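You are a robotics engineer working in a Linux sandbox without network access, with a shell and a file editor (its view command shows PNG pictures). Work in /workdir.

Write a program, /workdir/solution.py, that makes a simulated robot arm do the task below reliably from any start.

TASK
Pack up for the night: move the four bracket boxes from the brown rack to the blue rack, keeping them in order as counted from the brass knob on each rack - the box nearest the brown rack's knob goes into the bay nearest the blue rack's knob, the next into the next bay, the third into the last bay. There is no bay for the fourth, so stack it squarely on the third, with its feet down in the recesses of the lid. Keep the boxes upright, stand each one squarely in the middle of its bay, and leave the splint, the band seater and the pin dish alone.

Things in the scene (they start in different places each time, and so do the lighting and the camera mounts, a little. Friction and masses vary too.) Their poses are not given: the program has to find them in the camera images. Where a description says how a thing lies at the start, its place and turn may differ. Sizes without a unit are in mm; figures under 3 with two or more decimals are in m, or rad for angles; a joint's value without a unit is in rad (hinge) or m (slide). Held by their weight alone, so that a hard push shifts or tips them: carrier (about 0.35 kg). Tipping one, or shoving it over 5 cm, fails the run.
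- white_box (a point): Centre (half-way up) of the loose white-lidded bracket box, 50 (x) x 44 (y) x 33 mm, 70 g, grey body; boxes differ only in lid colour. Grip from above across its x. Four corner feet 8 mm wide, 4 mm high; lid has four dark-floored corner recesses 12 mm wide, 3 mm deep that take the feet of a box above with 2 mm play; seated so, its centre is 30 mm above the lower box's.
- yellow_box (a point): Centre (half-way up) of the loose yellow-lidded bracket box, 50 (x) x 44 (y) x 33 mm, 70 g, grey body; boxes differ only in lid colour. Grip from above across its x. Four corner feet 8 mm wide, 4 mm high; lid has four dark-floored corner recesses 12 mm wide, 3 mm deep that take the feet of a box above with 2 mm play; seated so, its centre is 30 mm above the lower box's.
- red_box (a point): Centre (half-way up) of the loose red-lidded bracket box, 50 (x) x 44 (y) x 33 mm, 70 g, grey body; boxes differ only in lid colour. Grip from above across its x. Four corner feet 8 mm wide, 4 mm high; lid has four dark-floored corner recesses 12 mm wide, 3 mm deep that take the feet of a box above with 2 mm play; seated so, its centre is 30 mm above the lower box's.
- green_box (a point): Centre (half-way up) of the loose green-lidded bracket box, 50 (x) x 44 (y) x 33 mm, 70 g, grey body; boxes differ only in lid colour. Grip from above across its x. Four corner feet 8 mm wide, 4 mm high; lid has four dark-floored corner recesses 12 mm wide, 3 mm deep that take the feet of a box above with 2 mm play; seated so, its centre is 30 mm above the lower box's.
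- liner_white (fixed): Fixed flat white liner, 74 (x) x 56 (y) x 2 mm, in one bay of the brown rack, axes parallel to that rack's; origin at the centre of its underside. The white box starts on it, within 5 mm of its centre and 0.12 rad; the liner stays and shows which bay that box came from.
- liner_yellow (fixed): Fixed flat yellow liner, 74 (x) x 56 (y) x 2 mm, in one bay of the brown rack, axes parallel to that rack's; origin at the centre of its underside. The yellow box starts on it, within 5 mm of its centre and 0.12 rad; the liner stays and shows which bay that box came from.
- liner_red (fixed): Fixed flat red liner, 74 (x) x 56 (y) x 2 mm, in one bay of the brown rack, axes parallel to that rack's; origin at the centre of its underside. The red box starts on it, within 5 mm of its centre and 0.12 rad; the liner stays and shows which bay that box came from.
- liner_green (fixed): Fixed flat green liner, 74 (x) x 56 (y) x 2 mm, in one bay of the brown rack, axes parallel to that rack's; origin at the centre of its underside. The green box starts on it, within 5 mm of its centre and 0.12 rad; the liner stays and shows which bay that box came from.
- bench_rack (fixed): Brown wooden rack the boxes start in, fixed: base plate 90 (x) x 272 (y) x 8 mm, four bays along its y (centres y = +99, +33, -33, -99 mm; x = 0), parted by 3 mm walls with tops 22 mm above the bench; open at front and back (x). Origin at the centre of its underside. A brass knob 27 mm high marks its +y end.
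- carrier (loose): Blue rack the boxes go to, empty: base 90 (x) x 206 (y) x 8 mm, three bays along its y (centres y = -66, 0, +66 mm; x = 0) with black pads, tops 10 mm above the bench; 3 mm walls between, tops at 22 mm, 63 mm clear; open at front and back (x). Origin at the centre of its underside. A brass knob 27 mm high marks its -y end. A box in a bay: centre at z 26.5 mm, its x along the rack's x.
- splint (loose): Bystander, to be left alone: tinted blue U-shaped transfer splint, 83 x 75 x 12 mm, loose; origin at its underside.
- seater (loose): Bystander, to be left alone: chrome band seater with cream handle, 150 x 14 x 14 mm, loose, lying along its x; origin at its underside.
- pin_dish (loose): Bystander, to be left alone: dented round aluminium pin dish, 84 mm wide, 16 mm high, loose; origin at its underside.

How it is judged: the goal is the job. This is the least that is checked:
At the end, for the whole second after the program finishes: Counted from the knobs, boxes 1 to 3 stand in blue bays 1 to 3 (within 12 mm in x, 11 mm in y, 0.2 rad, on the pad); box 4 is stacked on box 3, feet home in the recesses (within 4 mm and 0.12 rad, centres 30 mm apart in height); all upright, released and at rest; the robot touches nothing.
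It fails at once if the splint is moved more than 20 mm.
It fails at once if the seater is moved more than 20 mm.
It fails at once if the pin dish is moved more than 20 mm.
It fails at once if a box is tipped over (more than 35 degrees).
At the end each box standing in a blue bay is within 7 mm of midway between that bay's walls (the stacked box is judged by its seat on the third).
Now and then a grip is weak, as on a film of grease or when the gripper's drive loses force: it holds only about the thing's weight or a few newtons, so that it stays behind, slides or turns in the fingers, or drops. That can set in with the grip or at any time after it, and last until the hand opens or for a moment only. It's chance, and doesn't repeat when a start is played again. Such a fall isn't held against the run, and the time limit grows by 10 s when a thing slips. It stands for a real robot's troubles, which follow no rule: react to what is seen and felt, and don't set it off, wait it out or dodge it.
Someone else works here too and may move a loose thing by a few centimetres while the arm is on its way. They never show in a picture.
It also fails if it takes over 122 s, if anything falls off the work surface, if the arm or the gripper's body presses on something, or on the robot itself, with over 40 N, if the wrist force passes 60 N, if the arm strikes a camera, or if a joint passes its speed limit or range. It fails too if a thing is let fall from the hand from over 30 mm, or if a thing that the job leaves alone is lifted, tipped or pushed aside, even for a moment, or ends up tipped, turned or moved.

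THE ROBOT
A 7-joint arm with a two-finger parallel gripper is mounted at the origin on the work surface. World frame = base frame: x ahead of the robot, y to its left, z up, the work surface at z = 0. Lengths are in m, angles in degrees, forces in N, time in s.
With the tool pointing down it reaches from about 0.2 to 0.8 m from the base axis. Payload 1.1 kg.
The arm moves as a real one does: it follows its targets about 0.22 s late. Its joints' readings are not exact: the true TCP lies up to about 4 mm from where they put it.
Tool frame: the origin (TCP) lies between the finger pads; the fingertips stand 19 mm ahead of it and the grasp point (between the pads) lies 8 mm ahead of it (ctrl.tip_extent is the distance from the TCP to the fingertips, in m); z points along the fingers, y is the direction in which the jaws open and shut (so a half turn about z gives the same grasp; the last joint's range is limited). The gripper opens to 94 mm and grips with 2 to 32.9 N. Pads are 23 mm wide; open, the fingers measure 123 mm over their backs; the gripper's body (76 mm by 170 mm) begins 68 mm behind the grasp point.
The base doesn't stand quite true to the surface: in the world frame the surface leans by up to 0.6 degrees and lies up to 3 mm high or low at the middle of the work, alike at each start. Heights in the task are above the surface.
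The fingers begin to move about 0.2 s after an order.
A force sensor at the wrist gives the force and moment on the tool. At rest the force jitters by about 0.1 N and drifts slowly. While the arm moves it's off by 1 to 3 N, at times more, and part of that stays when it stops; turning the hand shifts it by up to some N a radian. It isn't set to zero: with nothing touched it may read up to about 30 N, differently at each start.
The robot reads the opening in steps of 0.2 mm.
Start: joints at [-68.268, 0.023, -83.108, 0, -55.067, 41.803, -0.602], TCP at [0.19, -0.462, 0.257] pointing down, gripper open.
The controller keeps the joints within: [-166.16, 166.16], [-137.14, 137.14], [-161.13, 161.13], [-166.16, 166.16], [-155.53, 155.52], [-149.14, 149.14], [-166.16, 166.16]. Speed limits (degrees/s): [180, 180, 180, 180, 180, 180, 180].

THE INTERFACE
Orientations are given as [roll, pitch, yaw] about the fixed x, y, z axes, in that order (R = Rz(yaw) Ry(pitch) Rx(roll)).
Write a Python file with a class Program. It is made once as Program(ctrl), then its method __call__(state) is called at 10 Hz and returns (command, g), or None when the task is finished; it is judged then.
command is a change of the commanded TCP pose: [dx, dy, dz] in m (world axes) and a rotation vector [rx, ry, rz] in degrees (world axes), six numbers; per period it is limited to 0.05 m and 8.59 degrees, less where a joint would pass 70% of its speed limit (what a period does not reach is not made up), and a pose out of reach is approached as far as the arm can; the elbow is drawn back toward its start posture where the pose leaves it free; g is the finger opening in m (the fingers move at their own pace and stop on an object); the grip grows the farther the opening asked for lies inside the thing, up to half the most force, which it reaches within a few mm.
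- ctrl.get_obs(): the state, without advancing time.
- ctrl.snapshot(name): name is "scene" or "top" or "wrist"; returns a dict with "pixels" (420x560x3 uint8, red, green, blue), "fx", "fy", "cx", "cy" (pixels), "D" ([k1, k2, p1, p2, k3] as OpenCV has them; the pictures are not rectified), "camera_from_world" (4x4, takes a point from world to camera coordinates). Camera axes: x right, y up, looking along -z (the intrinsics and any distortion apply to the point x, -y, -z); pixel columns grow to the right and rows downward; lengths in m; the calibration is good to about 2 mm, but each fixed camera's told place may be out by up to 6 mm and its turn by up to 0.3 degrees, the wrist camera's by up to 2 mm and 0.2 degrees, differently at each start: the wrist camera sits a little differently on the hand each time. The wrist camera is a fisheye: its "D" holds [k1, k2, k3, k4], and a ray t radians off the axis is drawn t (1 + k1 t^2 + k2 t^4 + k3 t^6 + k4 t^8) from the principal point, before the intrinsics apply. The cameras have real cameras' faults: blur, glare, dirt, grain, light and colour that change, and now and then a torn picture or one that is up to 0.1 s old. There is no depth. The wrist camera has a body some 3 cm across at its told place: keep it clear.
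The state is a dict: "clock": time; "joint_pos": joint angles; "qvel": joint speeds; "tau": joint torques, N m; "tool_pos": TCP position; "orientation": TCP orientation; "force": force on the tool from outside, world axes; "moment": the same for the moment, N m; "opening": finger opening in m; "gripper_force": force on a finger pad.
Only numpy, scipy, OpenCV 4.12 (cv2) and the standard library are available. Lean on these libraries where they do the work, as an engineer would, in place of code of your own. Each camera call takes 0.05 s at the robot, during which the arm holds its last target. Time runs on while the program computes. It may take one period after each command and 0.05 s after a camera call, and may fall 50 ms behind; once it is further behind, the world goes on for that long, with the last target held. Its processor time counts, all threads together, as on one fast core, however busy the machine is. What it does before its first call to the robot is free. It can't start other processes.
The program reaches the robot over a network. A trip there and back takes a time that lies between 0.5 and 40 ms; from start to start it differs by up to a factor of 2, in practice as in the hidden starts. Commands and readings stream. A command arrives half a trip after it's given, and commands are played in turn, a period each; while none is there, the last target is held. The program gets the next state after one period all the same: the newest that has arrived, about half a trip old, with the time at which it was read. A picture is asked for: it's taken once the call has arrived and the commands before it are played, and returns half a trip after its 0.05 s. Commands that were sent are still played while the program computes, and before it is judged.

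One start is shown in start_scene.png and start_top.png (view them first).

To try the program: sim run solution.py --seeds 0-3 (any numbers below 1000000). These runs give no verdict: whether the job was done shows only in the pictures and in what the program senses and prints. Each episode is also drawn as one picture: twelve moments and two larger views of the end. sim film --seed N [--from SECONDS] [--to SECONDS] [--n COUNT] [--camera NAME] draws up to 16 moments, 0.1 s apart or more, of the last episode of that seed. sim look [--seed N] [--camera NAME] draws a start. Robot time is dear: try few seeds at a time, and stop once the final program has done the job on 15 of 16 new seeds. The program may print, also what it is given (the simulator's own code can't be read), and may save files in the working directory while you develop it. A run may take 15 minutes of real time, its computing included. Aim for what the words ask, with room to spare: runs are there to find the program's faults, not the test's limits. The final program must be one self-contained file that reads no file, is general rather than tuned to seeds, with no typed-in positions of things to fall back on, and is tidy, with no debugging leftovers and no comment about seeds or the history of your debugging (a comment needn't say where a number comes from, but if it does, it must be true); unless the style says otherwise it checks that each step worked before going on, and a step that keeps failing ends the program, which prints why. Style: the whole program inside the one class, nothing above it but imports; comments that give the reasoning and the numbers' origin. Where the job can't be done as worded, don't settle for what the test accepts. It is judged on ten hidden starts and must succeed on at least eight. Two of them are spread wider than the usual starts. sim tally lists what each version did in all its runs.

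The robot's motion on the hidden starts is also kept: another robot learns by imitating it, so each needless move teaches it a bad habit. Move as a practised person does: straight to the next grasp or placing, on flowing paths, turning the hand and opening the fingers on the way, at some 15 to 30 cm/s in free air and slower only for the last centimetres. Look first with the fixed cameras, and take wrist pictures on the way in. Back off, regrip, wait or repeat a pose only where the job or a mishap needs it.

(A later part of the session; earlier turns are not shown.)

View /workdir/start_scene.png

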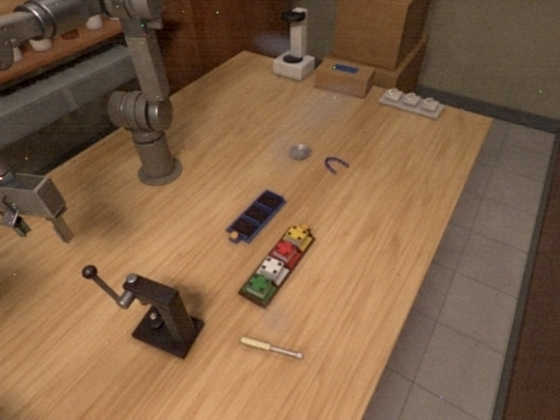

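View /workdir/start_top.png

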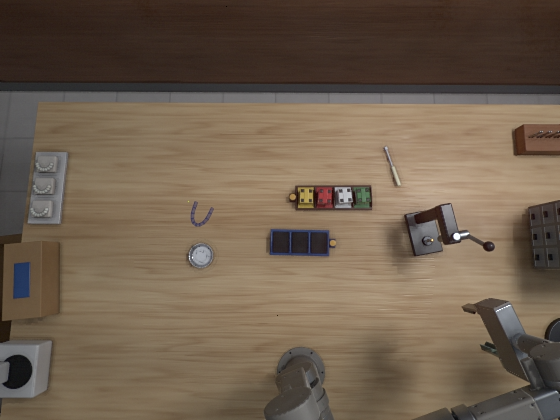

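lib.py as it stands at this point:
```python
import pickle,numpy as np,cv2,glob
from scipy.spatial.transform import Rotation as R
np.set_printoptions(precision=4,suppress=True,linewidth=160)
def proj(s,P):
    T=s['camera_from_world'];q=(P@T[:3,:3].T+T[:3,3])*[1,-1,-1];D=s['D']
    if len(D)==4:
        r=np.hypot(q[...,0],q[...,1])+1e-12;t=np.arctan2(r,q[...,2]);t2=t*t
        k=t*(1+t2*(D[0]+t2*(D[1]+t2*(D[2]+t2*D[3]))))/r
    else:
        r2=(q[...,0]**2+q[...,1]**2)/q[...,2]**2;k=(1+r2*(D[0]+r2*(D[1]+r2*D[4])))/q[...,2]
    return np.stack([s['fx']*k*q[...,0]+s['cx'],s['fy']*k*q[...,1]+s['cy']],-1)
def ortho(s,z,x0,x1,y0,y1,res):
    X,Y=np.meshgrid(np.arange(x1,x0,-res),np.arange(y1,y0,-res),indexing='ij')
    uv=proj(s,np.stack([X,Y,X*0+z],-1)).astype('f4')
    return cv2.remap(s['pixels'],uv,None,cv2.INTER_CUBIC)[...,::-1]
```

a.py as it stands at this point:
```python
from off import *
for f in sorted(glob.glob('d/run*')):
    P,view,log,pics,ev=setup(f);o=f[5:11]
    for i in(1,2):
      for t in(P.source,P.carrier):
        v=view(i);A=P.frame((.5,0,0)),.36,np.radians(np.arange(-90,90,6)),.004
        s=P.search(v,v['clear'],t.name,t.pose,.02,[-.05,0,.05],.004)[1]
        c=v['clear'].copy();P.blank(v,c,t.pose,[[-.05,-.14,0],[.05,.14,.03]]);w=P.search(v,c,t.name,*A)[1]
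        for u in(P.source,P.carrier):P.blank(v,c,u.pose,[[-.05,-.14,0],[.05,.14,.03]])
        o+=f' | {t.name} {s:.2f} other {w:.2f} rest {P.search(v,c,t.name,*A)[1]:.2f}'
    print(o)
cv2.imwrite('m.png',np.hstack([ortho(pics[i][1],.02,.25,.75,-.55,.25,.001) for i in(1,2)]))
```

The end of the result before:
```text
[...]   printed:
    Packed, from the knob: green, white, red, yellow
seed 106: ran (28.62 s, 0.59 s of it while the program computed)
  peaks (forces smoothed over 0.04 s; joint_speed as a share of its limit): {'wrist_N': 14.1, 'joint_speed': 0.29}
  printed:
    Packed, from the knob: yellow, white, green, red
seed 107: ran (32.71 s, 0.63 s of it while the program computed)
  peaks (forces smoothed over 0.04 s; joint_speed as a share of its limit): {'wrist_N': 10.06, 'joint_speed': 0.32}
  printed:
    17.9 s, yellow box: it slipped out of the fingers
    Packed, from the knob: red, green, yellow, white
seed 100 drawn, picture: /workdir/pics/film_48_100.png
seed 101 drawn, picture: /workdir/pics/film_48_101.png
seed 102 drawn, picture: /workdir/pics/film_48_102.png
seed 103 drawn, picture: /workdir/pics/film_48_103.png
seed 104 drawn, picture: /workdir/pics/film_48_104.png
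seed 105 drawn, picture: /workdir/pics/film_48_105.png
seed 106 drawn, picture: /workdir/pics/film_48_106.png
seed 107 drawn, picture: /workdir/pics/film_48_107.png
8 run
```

```bash
cd /workdir; sim run solution.py --seeds 108-115 | grep -v drawn; cat > a.py <<'E'
from lib import *
ims=[]
for s in range(100,116):
    im=cv2.imread(sorted(glob.glob(f'pics/film_*_{s}.png'))[-1])[690:1000,120:480]
    im=cv2.resize(im,None,fx=1.5,fy=1.5,interpolation=cv2.INTER_CUBIC);cv2.putText(im,str(s),(5,22),0,.8,(0,0,0),2);ims.append(im)
cv2.imwrite('m.png',np.vstack([np.hstack(ims[i:i+4]) for i in range(0,16,4)]))
E
python3 a.py; sim tally | tail -30
```

View /workdir/m.png

```text
seed 108: ran (26.33 s, 0.62 s of it while the program computed)
  peaks (forces smoothed over 0.04 s; joint_speed as a share of its limit): {'wrist_N': 9.78, 'joint_speed': 0.33}; upsets: ['carrier was moved 27 mm at 3.1 s']
  printed:
    Packed, from the knob: white, green, red, yellow
seed 109: ran (27.63 s, 0.81 s of it while the program computed)
  peaks (forces smoothed over 0.04 s; joint_speed as a share of its limit): {'wrist_N': 13.8, 'joint_speed': 0.29}
  printed:
    Packed, from the knob: red, yellow, white, green
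seed 110: ran (28.51 s, 0.68 s of it while the program computed)
  peaks (forces smoothed over 0.04 s; joint_speed as a share of its limit): {'wrist_N': 11.59, 'joint_speed': 0.3}
  printed:
    Packed, from the knob: white, yellow, red, green
seed 111: ran (27.12 s, 0.42 s of it while the program computed)
  peaks (forces smoothed over 0.04 s; joint_speed as a share of its limit): {'wrist_N': 9.32, 'joint_speed': 0.3}
  printed:
    Packed, from the knob: red, yellow, green, white
seed 112: ran (26.96 s, 0.4 s of it while the program computed)
  peaks (forces smoothed over 0.04 s; joint_speed as a share of its limit): {'wrist_N': 8.22, 'joint_speed': 0.3}
  printed:
    Packed, from the knob: red, green, white, yellow
seed 113: ran (29.21 s, 0.59 s of it while the program computed)
  peaks (forces smoothed over 0.04 s; joint_speed as a share of its limit): {'wrist_N': 9.04, 'joint_speed': 0.32}
  printed:
    Packed, from the knob: yellow, red, green, white
seed 114: ran (27.04 s, 0.68 s of it while the program computed)
  peaks (forces smoothed over 0.04 s; joint_speed as a share of its limit): {'wrist_N': 12.16, 'joint_speed': 0.29}
  printed:
    Packed, from the knob: red, yellow, green, white
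seed 115: ran (29.22 s, 0.53 s of it while the program computed)
  peaks (forces smoothed over 0.04 s; joint_speed as a share of its limit): {'wrist_N': 13.76, 'joint_speed': 0.27}
  printed:
    Packed, from the knob: green, yellow, white, red
8 run
version 1, probe0.py: 2 runs, on seeds 0-1; peak wrist force 0 N, highest fall 0 mm, largest shift of a thing to be left alone 0 mm
version 2, probe0.py: 12 runs, on seeds 2-13; peak wrist force 0 N, highest fall 0 mm, largest shift of a thing to be left alone 0 mm
version 3, probe1.py: 1 runs, on seeds 1; peak wrist force 22 N, highest fall 0 mm, largest shift of a thing to be left alone 0 mm
version 4, dev.py: 2 runs, on seeds 0-1; peak wrist force 19 N, highest fall 0 mm, largest shift of a thing to be left alone 0 mm
version 5, dev.py: 6 runs, on seeds 2-7; peak wrist force 35 N, highest fall 1 mm, largest shift of a thing to be left alone 0 mm
version 6, dev.py: 4 runs, on seeds 2,6,8-9; peak wrist force 11 N, highest fall 0 mm, largest shift of a thing to be left alone 0 mm
version 7, test_drop.py: 3 runs, on seeds 10-12; peak wrist force 28 N, highest fall 68 mm, largest shift of a thing to be left alone 0 mm
version 8, test_move.py: 1 runs, on seeds 13; peak wrist force 13 N, highest fall 0 mm, largest shift of a thing to be left alone 0 mm
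version 9, test_slip.py: 2 runs, on seeds 5,7; peak wrist force 20 N, highest fall 0 mm, largest shift of a thing to be left alone 0 mm
version 10, test_slip.py: 1 runs, on seeds 7; peak wrist force 26 N, highest fall 0 mm, largest shift of a thing to be left alone 0 mm
version 11, dev.py: 6 runs, on seeds 14-19; peak wrist force 17 N, highest fall 0 mm, largest shift of a thing to be left alone 0 mm
version 12, solution.py as it stands: 16 runs, on seeds 100-115; peak wrist force 14 N, highest fall 0 mm, largest shift of a thing to be left alone 0 mm
```

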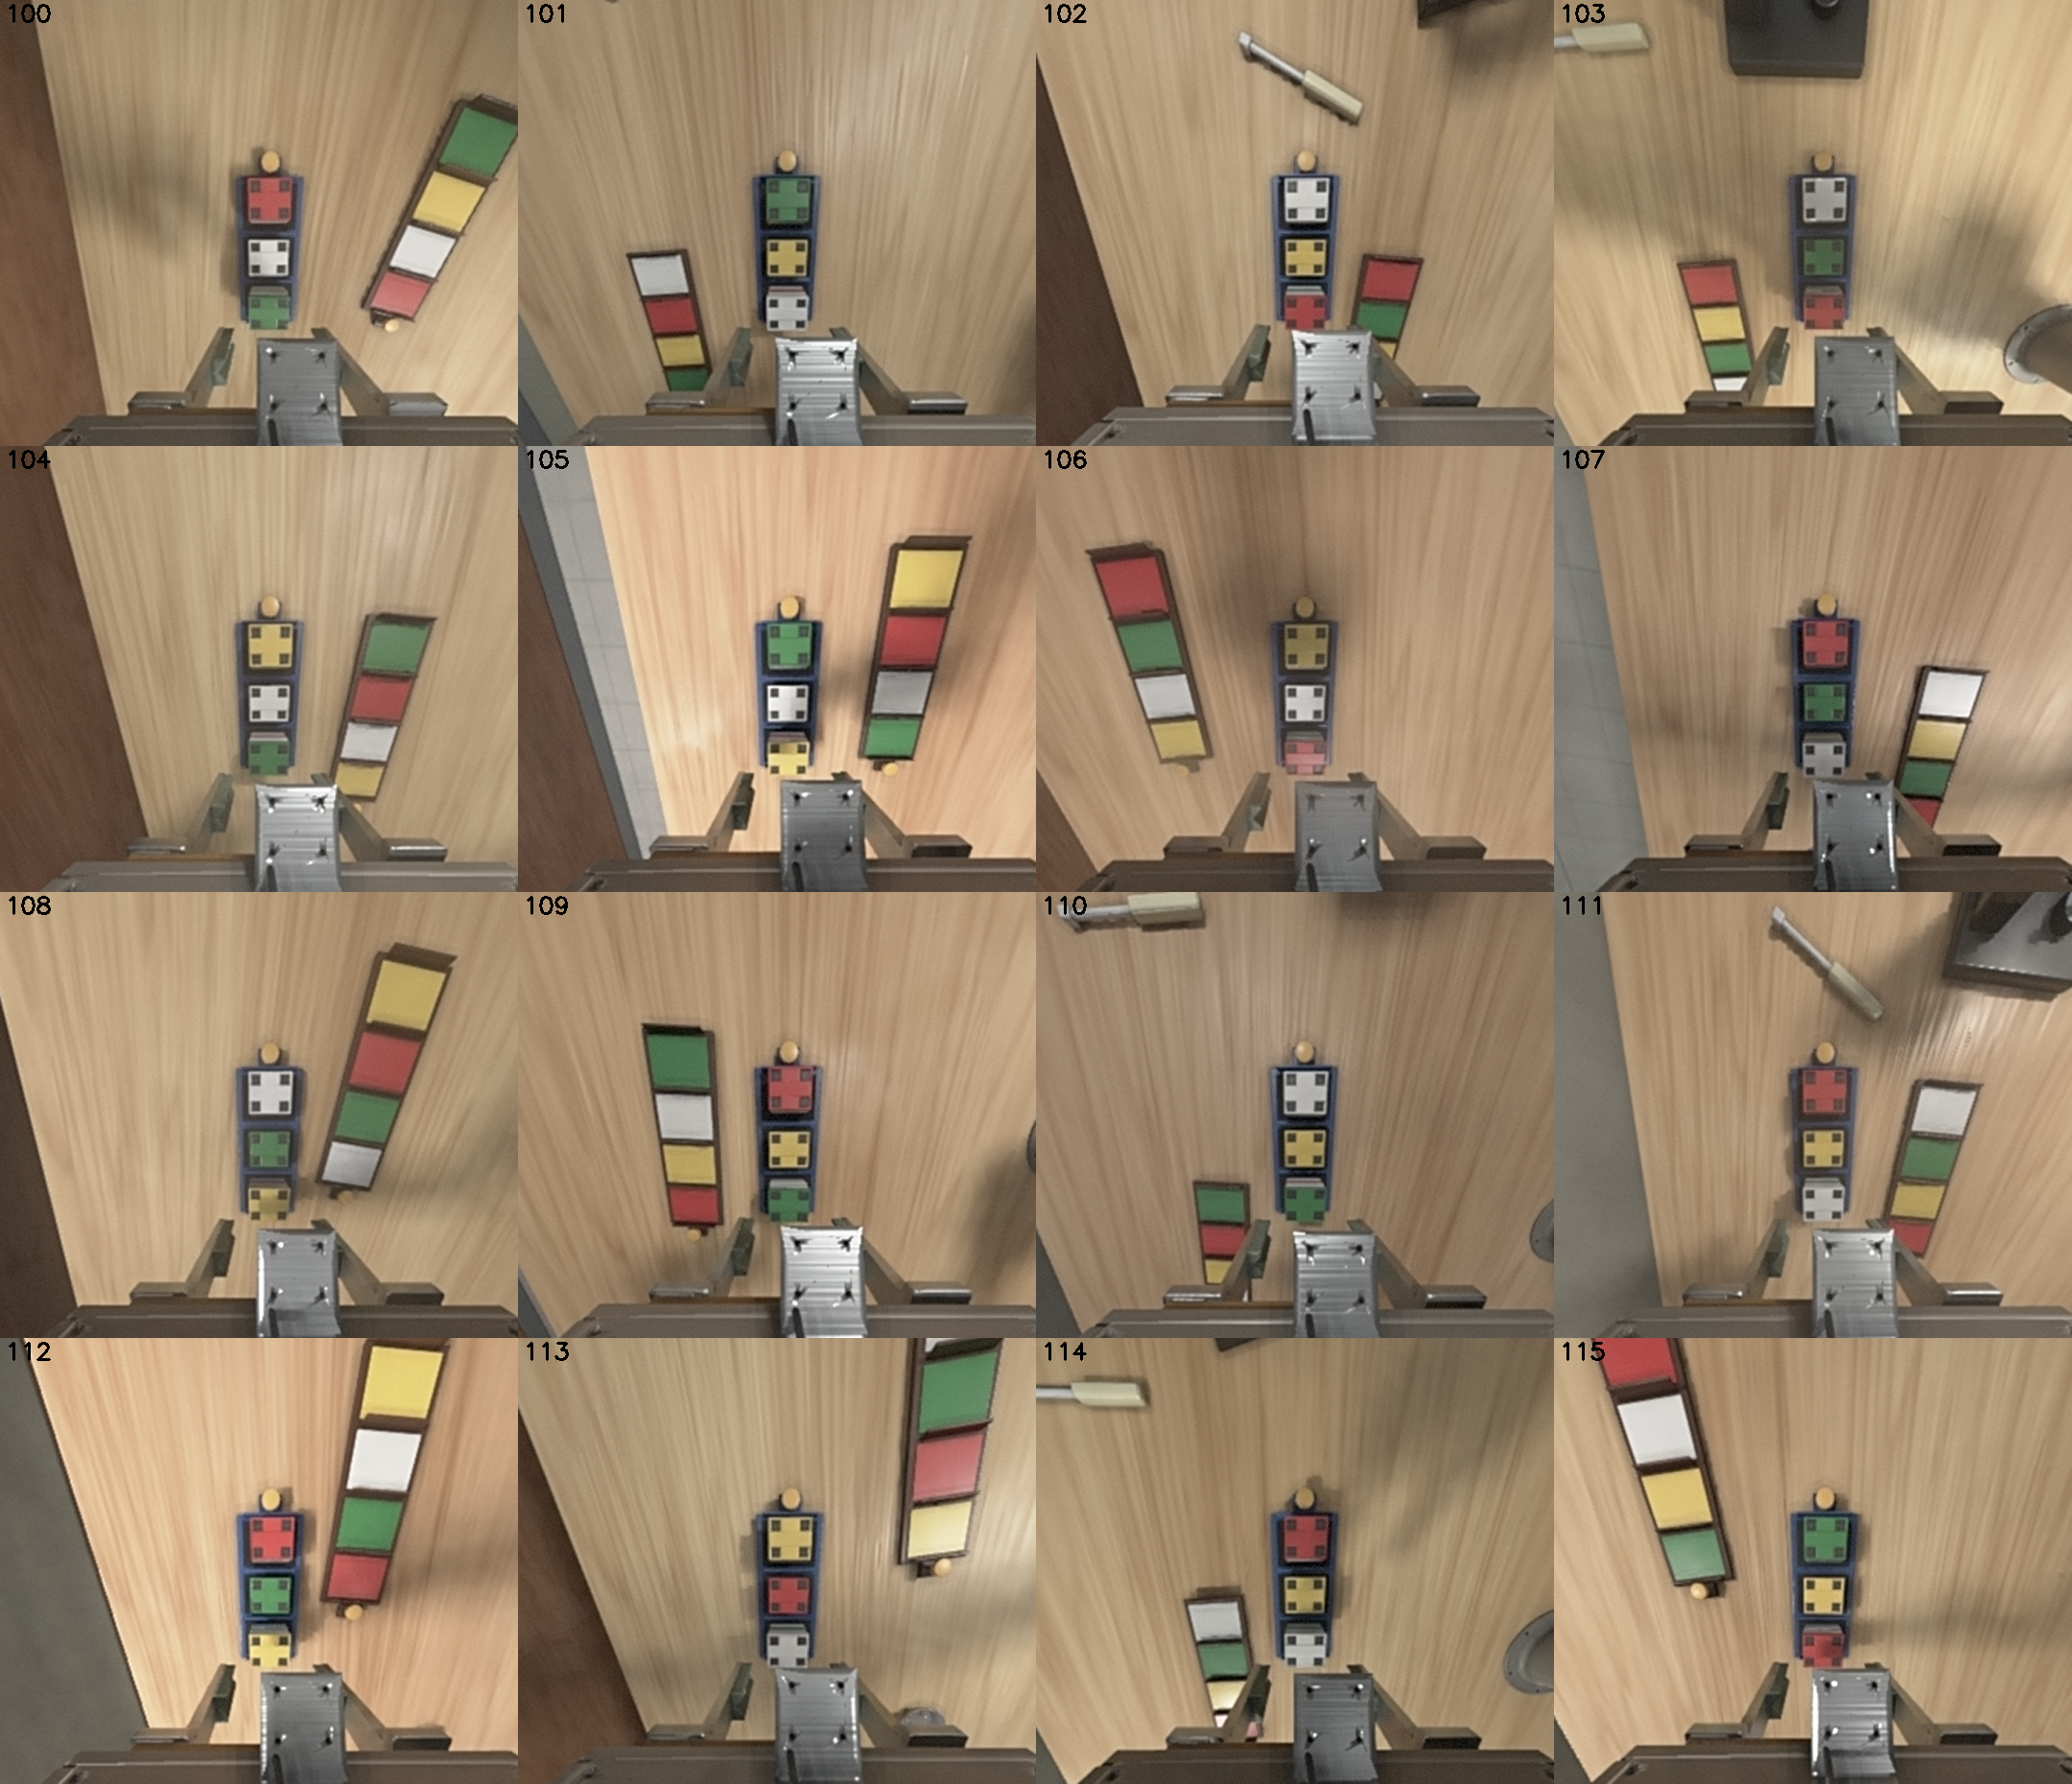

